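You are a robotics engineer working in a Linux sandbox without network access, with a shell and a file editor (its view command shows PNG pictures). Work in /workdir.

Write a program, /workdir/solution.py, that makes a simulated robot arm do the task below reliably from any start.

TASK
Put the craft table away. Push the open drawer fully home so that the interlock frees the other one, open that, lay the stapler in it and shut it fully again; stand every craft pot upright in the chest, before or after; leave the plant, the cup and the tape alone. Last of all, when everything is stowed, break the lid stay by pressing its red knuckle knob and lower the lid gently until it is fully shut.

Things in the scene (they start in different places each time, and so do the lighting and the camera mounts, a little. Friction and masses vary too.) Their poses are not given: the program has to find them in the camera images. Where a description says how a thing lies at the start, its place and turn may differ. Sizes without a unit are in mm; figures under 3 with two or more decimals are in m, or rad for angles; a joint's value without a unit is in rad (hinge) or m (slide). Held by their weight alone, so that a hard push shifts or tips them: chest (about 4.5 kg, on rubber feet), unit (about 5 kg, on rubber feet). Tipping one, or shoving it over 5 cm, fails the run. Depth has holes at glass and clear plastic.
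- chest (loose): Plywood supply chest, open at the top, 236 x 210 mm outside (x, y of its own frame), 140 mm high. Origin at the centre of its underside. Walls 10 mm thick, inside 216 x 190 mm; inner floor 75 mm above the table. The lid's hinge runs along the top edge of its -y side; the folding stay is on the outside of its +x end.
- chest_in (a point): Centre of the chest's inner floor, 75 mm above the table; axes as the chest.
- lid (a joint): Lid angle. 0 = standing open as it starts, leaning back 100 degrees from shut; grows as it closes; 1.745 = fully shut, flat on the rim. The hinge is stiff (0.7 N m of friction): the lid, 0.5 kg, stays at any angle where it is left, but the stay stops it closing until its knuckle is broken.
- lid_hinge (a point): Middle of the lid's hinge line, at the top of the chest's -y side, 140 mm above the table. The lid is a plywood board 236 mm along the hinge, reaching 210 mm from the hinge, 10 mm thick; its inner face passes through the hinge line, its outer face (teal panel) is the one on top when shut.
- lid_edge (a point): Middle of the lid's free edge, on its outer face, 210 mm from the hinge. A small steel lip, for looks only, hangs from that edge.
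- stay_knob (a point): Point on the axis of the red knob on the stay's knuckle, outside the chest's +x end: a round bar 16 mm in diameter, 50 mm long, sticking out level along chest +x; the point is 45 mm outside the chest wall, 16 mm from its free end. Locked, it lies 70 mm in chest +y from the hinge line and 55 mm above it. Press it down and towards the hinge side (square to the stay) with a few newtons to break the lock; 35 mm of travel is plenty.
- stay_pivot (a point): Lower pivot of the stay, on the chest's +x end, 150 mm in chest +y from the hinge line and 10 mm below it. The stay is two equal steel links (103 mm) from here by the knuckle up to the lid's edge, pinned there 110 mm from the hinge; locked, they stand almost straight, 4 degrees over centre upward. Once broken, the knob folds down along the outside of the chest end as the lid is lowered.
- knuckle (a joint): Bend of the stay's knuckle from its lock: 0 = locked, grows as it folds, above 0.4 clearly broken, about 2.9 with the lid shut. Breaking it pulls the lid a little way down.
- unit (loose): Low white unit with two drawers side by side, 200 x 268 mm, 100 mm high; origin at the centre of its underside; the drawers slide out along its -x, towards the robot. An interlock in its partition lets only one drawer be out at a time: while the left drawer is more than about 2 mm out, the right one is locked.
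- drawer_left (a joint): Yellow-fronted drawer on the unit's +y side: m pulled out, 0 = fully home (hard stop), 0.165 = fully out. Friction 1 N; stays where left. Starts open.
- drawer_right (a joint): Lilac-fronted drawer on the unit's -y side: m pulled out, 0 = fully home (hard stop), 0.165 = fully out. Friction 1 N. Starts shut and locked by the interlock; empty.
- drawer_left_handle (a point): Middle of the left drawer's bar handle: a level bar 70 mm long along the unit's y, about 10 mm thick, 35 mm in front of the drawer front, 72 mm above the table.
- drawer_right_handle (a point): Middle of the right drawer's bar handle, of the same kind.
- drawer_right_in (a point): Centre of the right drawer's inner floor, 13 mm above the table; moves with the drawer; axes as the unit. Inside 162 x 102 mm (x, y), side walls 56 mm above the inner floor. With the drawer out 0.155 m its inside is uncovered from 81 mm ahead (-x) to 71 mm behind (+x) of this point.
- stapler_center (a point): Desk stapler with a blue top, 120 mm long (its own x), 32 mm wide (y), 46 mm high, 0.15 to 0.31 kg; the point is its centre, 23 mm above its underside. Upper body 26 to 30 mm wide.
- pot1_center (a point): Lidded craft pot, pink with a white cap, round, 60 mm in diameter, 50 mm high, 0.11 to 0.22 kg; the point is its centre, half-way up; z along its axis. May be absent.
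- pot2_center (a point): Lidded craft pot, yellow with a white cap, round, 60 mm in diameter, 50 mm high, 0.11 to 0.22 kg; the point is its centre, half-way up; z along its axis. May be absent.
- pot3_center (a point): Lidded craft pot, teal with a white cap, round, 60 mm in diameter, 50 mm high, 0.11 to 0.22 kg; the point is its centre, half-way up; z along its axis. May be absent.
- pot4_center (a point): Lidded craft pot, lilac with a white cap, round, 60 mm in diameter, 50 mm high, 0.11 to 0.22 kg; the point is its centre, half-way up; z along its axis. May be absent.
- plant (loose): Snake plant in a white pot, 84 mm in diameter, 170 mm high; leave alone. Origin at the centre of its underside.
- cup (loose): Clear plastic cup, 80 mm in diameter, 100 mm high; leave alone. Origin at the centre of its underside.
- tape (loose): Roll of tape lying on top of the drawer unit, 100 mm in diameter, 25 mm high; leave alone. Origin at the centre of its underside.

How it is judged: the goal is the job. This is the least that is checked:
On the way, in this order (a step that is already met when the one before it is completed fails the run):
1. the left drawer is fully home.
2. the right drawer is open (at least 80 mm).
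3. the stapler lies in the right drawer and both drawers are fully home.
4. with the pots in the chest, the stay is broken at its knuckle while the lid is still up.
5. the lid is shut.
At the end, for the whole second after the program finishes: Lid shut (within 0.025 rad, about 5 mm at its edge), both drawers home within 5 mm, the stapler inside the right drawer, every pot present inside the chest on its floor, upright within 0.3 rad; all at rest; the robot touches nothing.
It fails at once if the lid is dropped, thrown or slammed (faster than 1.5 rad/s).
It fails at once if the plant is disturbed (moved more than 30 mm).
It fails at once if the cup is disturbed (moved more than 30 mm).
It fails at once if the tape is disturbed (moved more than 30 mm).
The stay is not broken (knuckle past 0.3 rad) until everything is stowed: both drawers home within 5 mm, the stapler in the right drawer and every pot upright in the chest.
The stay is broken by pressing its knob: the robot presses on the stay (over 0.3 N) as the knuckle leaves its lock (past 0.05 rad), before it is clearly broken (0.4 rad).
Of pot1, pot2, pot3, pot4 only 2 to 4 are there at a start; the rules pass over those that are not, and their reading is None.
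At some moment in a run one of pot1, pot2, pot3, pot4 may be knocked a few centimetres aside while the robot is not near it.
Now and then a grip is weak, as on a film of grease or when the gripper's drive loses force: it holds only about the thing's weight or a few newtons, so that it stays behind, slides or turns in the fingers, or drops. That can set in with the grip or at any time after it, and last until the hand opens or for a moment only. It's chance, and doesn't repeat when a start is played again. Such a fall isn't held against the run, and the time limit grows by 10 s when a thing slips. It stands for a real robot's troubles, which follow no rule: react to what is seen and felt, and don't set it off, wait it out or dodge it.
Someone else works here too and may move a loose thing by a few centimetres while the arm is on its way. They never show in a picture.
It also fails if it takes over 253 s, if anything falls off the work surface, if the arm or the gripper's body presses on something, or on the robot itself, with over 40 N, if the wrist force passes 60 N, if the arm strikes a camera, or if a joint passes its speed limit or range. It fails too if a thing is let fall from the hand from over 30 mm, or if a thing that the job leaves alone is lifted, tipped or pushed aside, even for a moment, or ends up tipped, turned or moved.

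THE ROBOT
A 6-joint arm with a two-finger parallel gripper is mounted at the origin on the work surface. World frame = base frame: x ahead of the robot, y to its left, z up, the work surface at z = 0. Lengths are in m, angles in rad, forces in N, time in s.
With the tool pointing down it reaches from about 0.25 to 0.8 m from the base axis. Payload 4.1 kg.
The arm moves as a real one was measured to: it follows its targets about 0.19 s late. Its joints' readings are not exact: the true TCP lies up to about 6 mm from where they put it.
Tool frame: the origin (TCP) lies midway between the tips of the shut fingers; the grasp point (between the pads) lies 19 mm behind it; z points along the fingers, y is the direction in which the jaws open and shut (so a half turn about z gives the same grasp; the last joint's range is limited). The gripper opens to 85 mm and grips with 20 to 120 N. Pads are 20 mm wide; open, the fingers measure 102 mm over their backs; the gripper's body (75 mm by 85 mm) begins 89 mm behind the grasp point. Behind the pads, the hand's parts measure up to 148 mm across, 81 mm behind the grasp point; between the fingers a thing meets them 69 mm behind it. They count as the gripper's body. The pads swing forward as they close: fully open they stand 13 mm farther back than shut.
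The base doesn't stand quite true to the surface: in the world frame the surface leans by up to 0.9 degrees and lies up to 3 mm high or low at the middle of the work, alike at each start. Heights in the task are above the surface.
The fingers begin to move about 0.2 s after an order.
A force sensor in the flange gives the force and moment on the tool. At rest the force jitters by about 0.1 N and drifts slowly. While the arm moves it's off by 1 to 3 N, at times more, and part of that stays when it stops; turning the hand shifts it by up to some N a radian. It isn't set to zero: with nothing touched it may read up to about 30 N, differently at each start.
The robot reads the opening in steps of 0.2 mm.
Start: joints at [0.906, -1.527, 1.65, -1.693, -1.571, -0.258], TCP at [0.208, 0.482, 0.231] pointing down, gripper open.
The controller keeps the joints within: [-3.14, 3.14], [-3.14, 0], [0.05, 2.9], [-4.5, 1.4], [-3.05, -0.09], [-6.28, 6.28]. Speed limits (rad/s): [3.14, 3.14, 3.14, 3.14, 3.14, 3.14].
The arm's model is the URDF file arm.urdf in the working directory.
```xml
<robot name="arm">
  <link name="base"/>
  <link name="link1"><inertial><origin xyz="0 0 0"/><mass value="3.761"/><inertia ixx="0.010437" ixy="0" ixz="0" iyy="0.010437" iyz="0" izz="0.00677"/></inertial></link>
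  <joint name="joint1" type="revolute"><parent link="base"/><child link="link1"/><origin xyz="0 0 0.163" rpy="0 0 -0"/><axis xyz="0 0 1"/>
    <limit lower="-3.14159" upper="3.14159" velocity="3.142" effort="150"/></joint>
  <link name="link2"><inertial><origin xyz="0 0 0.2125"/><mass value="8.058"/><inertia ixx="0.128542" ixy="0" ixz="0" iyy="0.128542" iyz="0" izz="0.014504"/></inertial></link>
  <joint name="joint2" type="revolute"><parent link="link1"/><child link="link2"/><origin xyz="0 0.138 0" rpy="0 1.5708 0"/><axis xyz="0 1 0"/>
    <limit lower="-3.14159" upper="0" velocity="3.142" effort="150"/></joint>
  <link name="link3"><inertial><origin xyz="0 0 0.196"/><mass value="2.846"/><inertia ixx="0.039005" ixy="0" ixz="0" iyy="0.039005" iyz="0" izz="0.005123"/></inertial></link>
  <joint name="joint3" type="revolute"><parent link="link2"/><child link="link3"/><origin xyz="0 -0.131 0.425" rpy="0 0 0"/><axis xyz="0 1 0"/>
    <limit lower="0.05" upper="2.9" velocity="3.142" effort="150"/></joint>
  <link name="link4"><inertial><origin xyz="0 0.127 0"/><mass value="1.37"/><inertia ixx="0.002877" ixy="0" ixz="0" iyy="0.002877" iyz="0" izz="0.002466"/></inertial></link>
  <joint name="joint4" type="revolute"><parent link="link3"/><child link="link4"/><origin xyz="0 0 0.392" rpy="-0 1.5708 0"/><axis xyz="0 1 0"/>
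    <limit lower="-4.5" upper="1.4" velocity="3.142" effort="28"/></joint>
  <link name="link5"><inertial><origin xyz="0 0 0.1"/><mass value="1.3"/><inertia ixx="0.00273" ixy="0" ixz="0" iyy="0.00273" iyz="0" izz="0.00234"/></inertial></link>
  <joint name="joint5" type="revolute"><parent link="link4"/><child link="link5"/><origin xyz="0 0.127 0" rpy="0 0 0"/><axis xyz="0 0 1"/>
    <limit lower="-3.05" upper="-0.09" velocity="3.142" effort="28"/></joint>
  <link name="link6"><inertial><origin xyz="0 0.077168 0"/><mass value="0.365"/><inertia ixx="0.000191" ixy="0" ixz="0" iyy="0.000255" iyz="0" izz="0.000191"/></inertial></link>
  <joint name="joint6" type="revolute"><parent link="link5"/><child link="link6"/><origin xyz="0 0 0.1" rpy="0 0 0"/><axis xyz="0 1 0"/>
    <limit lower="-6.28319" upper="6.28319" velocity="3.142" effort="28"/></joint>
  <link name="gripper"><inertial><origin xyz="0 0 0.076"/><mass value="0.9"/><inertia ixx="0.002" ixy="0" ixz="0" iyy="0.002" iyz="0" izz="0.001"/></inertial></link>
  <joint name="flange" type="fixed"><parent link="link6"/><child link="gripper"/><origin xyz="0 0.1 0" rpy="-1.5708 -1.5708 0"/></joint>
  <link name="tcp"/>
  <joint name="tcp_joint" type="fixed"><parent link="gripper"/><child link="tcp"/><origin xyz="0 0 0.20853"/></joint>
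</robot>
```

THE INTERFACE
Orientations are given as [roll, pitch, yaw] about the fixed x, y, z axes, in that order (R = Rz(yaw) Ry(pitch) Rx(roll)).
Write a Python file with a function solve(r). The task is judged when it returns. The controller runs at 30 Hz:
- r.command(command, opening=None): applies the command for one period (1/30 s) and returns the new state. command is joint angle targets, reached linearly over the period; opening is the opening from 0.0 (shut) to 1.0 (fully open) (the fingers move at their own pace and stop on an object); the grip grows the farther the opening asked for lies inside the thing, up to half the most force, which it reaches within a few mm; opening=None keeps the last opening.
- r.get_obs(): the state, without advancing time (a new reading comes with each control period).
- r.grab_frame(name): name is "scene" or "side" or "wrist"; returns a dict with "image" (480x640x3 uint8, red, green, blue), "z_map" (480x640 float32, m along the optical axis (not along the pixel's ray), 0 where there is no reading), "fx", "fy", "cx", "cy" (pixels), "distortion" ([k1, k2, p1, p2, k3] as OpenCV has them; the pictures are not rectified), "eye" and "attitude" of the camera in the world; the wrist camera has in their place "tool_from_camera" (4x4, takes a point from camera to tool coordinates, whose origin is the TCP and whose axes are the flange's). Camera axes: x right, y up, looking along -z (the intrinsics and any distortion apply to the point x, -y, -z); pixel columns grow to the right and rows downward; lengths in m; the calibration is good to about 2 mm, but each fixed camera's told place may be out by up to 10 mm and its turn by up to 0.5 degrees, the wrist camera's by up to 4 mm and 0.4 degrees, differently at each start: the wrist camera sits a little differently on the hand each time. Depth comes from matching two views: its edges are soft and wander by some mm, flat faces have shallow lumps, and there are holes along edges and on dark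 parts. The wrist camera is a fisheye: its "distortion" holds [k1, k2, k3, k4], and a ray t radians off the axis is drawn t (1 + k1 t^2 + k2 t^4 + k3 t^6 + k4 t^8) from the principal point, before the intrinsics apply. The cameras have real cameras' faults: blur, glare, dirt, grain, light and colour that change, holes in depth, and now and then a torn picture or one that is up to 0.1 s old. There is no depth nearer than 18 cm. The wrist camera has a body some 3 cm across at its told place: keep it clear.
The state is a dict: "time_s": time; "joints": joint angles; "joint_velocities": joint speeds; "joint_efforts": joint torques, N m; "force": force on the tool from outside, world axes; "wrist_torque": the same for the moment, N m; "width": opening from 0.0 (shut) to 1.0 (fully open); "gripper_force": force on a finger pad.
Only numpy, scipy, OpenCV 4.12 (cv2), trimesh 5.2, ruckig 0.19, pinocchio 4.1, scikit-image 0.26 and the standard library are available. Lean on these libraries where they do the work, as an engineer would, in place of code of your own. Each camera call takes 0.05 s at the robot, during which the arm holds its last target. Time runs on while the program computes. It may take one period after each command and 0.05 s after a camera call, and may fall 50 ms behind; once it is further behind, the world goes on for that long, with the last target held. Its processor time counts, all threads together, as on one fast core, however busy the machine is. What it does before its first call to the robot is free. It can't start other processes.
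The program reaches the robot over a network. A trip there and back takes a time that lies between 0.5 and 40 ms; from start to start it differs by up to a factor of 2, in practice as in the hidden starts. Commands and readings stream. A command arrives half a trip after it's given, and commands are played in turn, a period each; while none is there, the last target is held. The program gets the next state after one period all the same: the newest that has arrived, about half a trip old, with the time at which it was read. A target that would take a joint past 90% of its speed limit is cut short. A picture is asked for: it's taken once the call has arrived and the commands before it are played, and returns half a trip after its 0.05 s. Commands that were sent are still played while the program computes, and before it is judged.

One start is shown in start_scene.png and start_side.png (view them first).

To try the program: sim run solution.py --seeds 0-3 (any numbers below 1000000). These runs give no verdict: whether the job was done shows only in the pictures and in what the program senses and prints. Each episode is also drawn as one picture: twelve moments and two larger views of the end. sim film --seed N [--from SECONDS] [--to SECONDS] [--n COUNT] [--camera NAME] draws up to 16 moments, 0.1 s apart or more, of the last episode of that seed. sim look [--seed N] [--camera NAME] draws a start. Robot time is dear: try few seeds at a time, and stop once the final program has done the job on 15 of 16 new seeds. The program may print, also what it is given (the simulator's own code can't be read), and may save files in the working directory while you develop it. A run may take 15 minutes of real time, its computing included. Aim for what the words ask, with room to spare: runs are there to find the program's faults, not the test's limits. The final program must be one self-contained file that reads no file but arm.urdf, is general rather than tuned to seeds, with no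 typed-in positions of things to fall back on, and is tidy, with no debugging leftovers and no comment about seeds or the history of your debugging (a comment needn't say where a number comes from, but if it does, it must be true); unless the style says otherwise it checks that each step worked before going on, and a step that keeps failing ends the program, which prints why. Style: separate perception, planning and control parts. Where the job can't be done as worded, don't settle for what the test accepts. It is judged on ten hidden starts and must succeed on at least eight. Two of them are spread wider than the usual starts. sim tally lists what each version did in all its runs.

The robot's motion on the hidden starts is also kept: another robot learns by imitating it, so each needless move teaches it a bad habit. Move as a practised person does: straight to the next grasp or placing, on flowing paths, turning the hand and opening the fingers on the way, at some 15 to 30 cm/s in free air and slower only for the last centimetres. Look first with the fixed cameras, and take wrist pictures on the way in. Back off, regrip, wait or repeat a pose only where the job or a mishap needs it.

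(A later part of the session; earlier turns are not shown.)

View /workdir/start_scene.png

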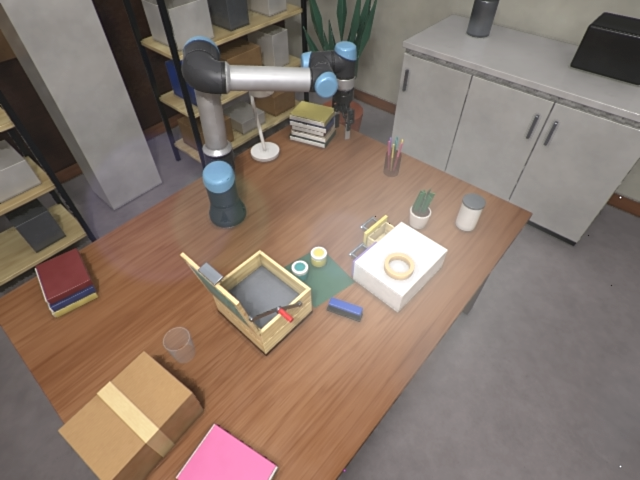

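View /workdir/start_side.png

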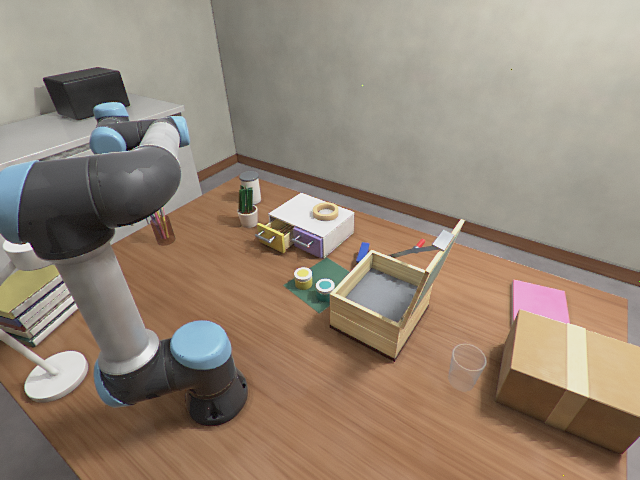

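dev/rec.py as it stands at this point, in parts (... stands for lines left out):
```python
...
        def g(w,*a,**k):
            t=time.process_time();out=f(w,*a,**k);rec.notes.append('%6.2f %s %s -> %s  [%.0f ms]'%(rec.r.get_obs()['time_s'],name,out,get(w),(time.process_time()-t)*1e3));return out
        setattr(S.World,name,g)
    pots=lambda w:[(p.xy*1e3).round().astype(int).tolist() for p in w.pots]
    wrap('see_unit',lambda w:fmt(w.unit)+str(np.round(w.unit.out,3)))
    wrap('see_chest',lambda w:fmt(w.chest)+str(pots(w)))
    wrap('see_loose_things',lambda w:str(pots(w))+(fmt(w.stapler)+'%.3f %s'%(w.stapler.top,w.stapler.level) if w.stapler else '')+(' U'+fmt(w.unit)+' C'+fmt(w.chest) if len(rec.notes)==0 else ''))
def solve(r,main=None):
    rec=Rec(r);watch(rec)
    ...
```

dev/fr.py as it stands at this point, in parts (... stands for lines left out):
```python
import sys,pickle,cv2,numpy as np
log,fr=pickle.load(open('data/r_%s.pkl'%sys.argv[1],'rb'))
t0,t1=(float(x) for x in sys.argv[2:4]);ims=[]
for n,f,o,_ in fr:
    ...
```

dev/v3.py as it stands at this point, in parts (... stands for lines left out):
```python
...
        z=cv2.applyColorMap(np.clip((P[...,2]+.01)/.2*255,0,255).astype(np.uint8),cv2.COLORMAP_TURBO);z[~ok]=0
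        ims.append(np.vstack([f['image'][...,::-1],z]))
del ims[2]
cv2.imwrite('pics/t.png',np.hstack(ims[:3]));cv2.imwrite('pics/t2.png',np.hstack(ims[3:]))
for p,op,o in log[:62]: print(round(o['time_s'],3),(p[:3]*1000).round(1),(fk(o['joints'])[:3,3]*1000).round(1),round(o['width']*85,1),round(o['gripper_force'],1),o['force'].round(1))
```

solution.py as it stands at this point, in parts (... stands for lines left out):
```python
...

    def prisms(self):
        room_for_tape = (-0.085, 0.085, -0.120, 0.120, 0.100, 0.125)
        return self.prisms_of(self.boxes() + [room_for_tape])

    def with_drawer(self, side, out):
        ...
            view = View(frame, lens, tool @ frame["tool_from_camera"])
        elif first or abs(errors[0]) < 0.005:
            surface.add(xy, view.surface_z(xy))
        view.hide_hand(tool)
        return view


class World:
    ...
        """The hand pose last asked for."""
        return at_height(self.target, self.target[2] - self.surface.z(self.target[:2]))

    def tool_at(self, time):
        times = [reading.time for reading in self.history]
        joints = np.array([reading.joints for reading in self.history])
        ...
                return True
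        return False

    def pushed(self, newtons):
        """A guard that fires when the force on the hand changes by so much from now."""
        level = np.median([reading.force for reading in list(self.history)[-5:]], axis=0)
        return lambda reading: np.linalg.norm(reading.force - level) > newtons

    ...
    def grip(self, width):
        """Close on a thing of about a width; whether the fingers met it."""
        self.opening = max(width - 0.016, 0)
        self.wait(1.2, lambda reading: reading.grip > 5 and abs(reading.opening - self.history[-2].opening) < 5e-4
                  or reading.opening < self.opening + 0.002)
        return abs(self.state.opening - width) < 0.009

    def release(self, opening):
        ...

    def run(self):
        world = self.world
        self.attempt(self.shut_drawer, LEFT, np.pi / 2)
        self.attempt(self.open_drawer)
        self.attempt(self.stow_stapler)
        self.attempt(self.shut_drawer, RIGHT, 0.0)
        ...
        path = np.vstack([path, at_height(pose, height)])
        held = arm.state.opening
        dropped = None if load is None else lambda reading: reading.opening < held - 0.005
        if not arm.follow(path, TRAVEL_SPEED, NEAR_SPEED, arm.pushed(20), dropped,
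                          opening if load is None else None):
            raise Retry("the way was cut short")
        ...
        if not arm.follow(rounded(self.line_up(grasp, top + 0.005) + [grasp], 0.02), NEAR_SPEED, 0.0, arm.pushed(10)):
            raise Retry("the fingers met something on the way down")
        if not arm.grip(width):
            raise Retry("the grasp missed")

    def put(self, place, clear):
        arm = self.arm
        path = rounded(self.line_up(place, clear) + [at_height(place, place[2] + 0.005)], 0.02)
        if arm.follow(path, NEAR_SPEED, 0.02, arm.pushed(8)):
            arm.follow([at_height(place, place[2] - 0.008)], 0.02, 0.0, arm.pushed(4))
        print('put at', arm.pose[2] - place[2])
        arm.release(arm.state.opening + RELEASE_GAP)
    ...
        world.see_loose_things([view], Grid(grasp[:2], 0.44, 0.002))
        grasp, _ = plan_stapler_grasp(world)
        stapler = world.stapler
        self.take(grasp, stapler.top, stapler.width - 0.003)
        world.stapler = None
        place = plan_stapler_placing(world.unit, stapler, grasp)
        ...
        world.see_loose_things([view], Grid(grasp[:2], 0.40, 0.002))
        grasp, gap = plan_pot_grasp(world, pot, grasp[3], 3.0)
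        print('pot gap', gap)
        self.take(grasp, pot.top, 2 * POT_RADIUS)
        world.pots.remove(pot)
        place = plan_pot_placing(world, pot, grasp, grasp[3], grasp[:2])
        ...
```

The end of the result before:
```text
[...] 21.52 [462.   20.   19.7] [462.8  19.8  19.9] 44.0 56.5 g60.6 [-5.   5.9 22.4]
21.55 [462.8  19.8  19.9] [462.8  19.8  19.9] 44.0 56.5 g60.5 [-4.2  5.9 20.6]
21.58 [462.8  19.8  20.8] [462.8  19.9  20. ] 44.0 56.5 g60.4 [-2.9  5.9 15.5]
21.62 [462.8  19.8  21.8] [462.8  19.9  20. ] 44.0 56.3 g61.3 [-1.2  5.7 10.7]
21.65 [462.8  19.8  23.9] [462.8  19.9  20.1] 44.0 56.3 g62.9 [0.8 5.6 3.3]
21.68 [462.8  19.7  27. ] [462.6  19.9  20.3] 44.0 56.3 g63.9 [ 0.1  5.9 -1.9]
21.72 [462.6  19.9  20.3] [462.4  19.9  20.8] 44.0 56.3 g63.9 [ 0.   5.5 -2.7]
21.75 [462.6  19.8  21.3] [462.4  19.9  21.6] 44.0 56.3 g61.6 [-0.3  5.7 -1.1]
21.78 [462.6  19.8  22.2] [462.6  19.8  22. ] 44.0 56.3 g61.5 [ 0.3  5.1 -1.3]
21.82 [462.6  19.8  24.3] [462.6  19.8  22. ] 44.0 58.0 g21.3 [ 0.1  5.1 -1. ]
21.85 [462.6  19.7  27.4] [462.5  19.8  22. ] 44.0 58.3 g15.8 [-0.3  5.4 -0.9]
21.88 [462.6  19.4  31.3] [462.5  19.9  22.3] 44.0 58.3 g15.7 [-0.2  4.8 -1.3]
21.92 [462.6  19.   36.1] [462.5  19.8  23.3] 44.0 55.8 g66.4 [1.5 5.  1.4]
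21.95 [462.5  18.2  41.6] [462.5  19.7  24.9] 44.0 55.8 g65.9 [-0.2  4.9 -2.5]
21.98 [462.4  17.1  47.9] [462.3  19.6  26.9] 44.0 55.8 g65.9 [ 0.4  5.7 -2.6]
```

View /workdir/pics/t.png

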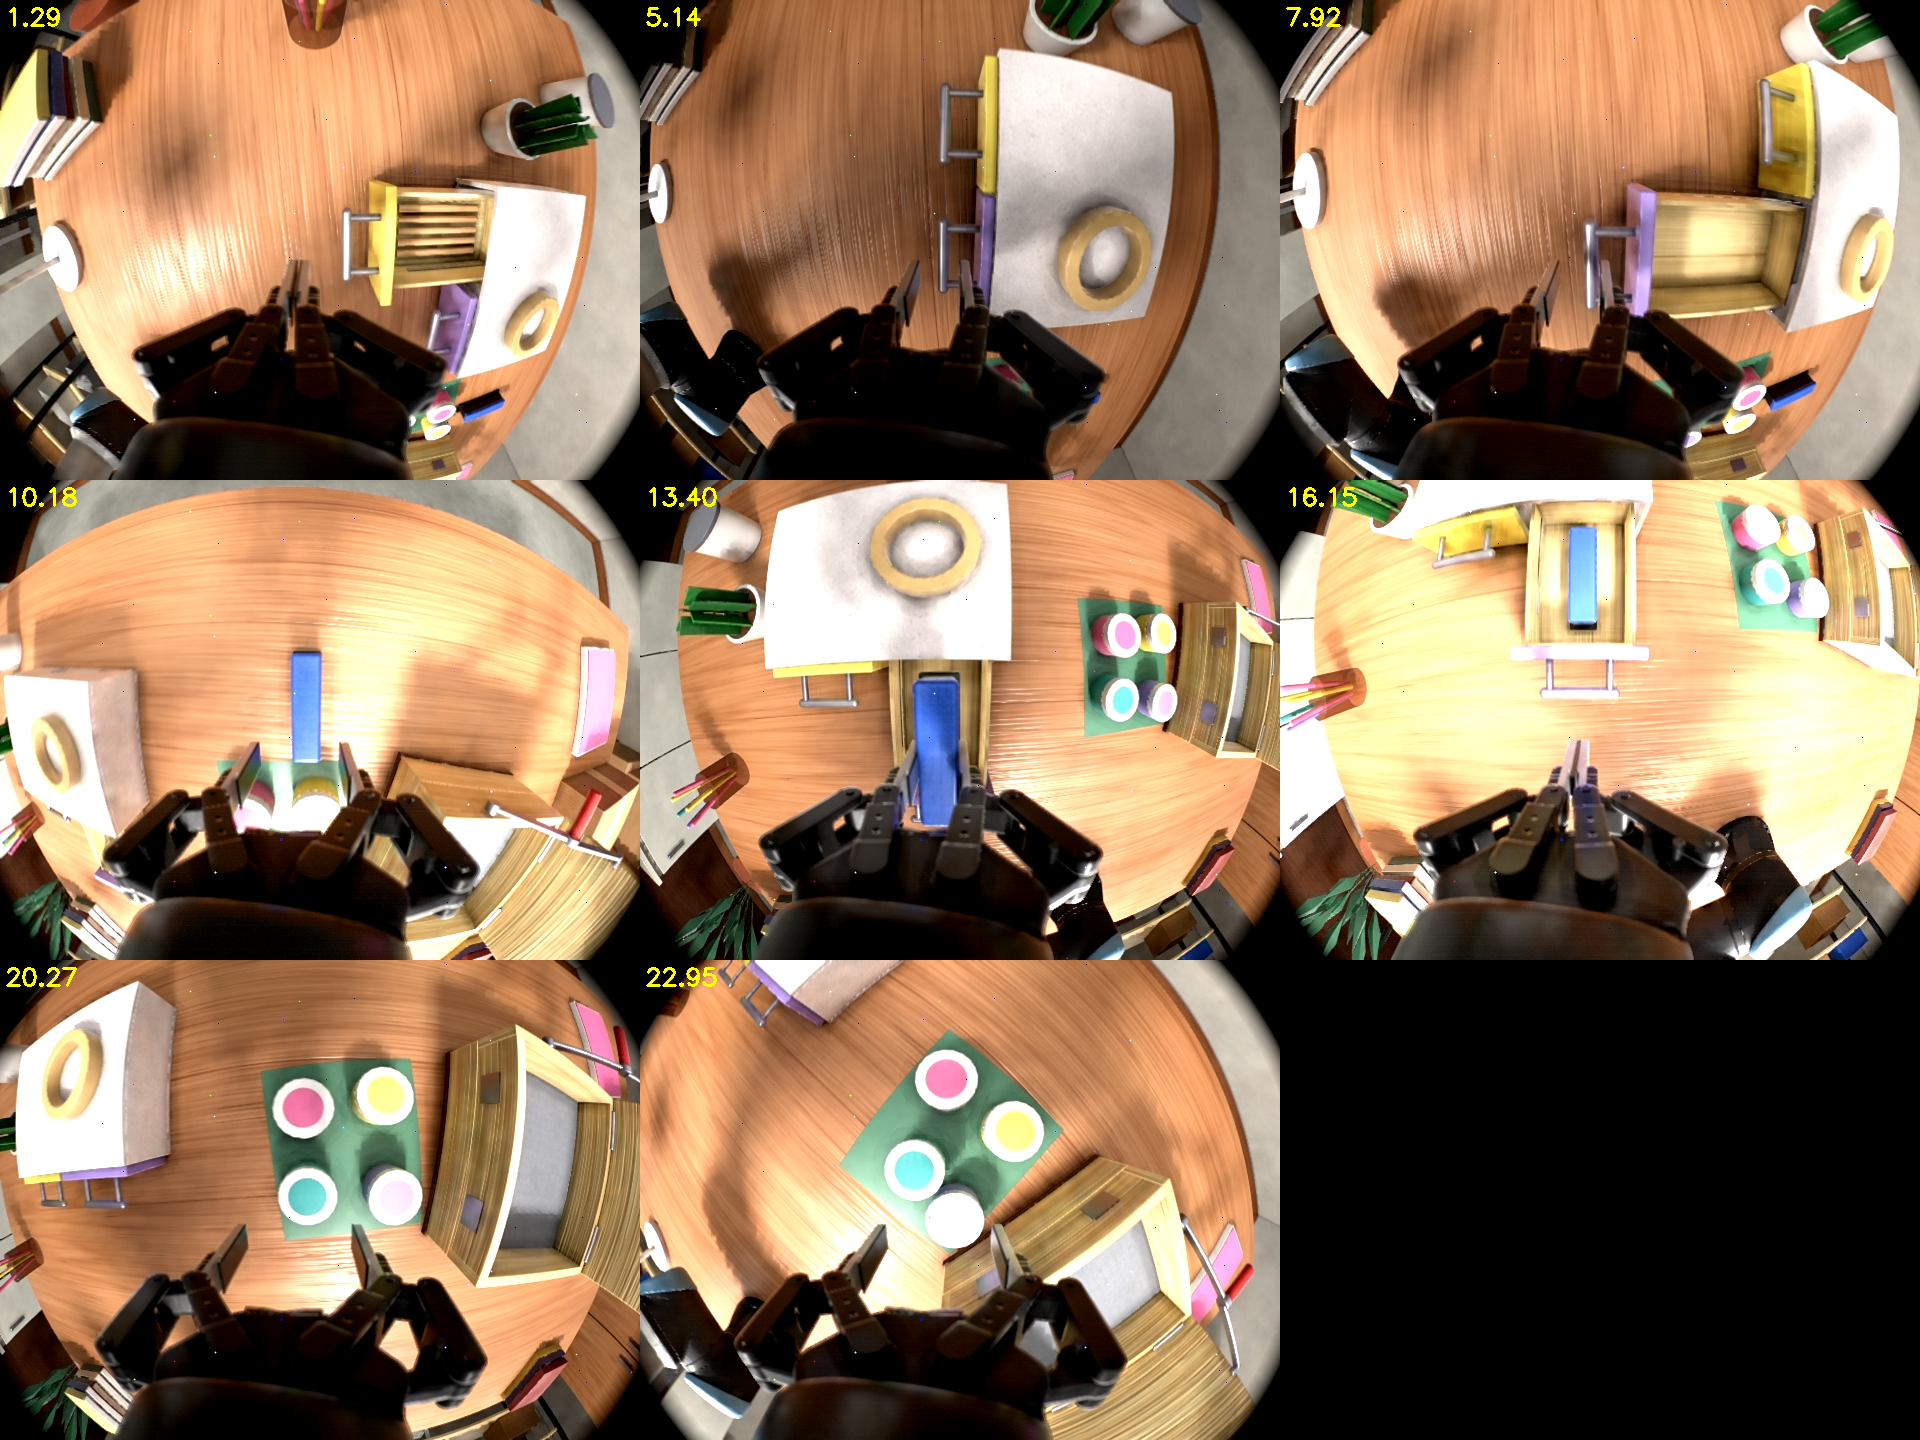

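```bash
cd /workdir; python - <<'E'
s=open('solution.py').read()
def rep(a,b,n=1):
    global s
    assert s.count(a)>=1,a
    s=s.replace(a,b)
rep('''        return self.prisms_of(self.boxes() + [room_for_tape])''','''        floors = [(-0.100 - out, -0.100, y - 0.051, y + 0.051, 0, DRAWER_FLOOR)
                  for out, y in zip(self.out, DRAWER_Y)]
        return self.prisms_of(self.boxes() + floors + [room_for_tape])''')
rep('''    def pushed(self, newtons):
        """A guard that fires when the force on the hand changes by so much from now."""
        level = np.median([reading.force for reading in list(self.history)[-5:]], axis=0)''','''    def pushed(self, newtons, readings=7):
        """A guard that fires when the force on the hand leaves the level of the last readings."""
        level = np.median([reading.force for reading in list(self.history)[-readings:]], axis=0)''')
rep("arm.pushed(20), dropped","arm.pushed(28, 30), dropped")
rep('''        self.wait(1.2, lambda reading: reading.grip > 5 and abs(reading.opening - self.history[-2].opening) < 5e-4
                  or reading.opening < self.opening + 0.002)
''','''        self.wait(1.2, lambda reading: reading.grip > 10 or reading.opening < self.opening + 0.002)
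''')
rep('''            raise Retry("the grasp missed")
''','''            raise Retry("the grasp missed")
        return at_height(grasp, arm.measured_pose[2])
''')
rep("        self.take(grasp, st","        grasp = self.take(grasp, st");rep("        self.take(grasp, pot","        grasp = self.take(grasp, pot")
rep('''    def tool_at(''','''    @property
    def measured_pose(self):
        pose = self._pose_of(self.state.joints, self.target[3])
        return at_height(pose, pose[2] - self.surface.z(pose[:2]))

    def tool_at(''')
rep('''[at_height(place, place[2] + 0.005)], 0.02)
        if arm.follow(path, NEAR_SPEED, 0.02, arm.pushed(8)):
            arm.follow([at_height(place, place[2] - 0.008)], 0.02, 0.0, arm.pushed(4))''','''[at_height(place, place[2] + 0.008)], 0.02)
        if arm.follow(path, NEAR_SPEED, 0.022, arm.pushed(8)):
            arm.follow([at_height(place, place[2] - 0.010)], 0.022, 0.0, arm.pushed(4))''')
rep('''        self.attempt(self.shut_drawer, LEFT, np.pi / 2)
''','''        pots_first = pots_in_drawer_way(world) or plan_stapler_grasp(world)[1] < GOOD_CLEARANCE
        self.attempt(self.shut_drawer, LEFT, np.pi / 2)
        while pots_first and world.loose_pots():
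            self.attempt(self.stow_pot)
''')
rep('''        view.hide_hand(tool)
''','''        view.hide_hand(tool)
        view.debug = (age, errors)
''')
open('solution.py','w').write(s)
s=open('dev/rec.py').read()
s=s.replace("    pots=lambda","""    f0=S.Cameras.wrist
    def wr(c,*a,**k):
        v=f0(c,*a,**k)
        if hasattr(v,'debug'):rec.notes.append('       age %d err %s'%(v.debug[0],np.round(v.debug[1]*1e3,1)))
        return v
    S.Cameras.wrist=wr
    pots=lambda""").replace("len(rec.notes)==0","len(rec.notes)<2")
open('dev/rec.py','w').write(s)
E
sim run dev/rec.py --seeds 4; cat data/r_ca35.txt
```

```text
seed 4: ran (53.82 s, 0.18 s of it while the program computed)
  peaks (forces smoothed over 0.04 s; joint_speed as a share of its limit): {'wrist_N': 24.07, 'joint_speed': 0.41}
  printed:
    home at 0.004433630435851793
    put at -0.0010746637593131401
    home at -0.0013985185901748687
    pot gap 0.013299417495727536
    put at 0.0009172907856955514
    pot gap 0.017404764890670776
    put at 0.0015868502834977677
    pot gap 0.013132205232977867
    put at 0.00010006660875570839
    pot gap 0.08686074018478393
    put at 0.0008628621461769237
    knob 1.148401900692101e-05 lid 1.7618813990604572 pots 4
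    knob 0.033806319360511074 lid 1.6608231795136374
    lid at 0.1545526794061099
    lid 0.006942019078363226
    TAG ca35
seed 4 drawn, picture: /workdir/pics/film_27_4.png
1 run
       age 0 err [3.8 3.8 3.8 3.8]
  0.28 see_loose_things None -> [[534, 12], [450, 12], [554, -72], [454, -84]](672 -50 -177.2)0.048 True U(614 320 -3.6) C(485 -255 -8.2)  [29 ms]
       age 0 err [ 0.4  7.1 13.7 20.3]
  1.30 see_unit True -> (620 329 -1.5)[0.114 0.   ]  [51 ms]
       age 0 err [ 1.   6.  10.4 14. ]
  5.18 see_unit True -> (621 325 -2.6)[0. 0.]  [33 ms]
       age 0 err [ -0.6  -5.5 -10.1 -14.2]
  7.97 see_unit True -> (622 326 -2.2)[0.    0.156]  [24 ms]
       age 0 err [ 0.9  5.6  9.9 13.8]
 10.22 see_loose_things None -> [[534, 12], [450, 12], [554, -72], [454, -84]](684 -44 -177.4)0.046 True  [17 ms]
       age 0 err [0.2 3.8 6.5 8.6]
 13.38 see_unit True -> (621 324 -2.2)[0.    0.156]  [27 ms]
       age 0 err [-0.9  3.1  6.4  8.7]
 16.52 see_unit True -> (623 328 -2.0)[0.    0.156]  [19 ms]
       age 0 err [-0.1  4.7  9.  12.8]
 20.64 see_loose_things None -> [[550, 20], [462, 18], [562, -62], [456, -74]]  [13 ms]
       age 0 err [-0.1  3.6  6.6  8.7]
 23.46 see_chest True -> (495 -253 -8.1)[[550, 20], [562, -62], [456, -74]]  [18 ms]
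       age 0 err [-1.6  5.3 12.5 19.6]
 26.35 see_loose_things None -> [[548, 18], [560, -62], [456, -72], [445, -213]]  [15 ms]
       age 1 err [-3.5  1.2  5.2  8.5]
 29.07 see_chest True -> (496 -255 -7.9)[[548, 18], [560, -62], [446, -215]]  [20 ms]
       age 0 err [ 1.   7.7 14.4 21. ]
 31.88 see_loose_things None -> [[550, 18], [562, -62], [446, -215], [547, -219]]  [11 ms]
       age 0 err [ 0.7  5.1  9.  12.3]
 34.80 see_chest True -> (494 -254 -7.9)[[550, 18], [444, -214], [544, -220]]  [19 ms]
       age 0 err [ 0.6  6.2 11.6 16.6]
 38.18 see_loose_things None -> [[550, 20], [444, -214], [544, -220], [443, -286]]  [11 ms]
       age 0 err [ 0.6  4.6  8.1 10.9]
 41.21 see_chest True -> (494 -254 -8.1)[[444, -212], [544, -220], [443, -286]]  [22 ms]
       age 0 err [ 1.2  5.6  9.3 12.1]
 44.45 see_chest True -> (493 -256 -8.2)[[447, -214], [545, -222], [443, -286], [521, -292]]  [123 ms]
       age 0 err [  1.3  -3.1  -7.2 -10.9]
       age 0 err [  0.3  -3.6  -7.8 -12.3]
```

View /workdir/pics/film_27_4.png

```bash
cd /workdir; python dev/fr.py ca35 28 60; cat > dev/pl.py <<'E'
import sys,pickle;sys.path.insert(0,'/workdir')
from solution import *
log,fr=pickle.load(open('data/r_%s.pkl'%sys.argv[1],'rb'))
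t=np.array([o['time_s'] for _,_,o in log]);P=np.array([KINEMATICS.tool(o['joints'])[:3,3] for _,_,o in log])
v=np.linalg.norm(np.gradient(P,t+1e-6*np.arange(len(t)),axis=0),axis=1);F=np.array([o['force'] for _,_,o in log]);F-=F[0]
W=1900;im=np.full((1000,W,3),255,np.uint8)
def line(y,base,sc,c):cv2.polylines(im,[np.c_[t/t[-1]*W,base-y*sc].astype(np.int32)],False,c,1,cv2.LINE_AA);cv2.line(im,(0,base),(W,base),(180,180,180))
for k in range(0,int(t[-1])+1,2):x=int(k/t[-1]*W);cv2.line(im,(x,0),(x,1000),(230,230,230));cv2.putText(im,str(k),(x,12),0,.4,0)
line(v,220,600,(0,0,0));line(P[:,2],480,600,(200,0,0))
for k,c in enumerate([(0,0,255),(0,160,0),(255,0,0)]):line(F[:,k],680,7,c)
line(np.array([o['width']*85 for _,_,o in log]),990,2,(0,0,0));line(np.array([o['gripper_force'] for _,_,o in log]),990,2,(0,0,255))
for n,f,o,_ in fr:cv2.circle(im,(int(o['time_s']/t[-1]*W),228),3,(0,0,255),-1)
cv2.imwrite('pics/t2.png',im)
E
python dev/pl.py ca35
```

View /workdir/pics/t.png

View /workdir/pics/t2.png

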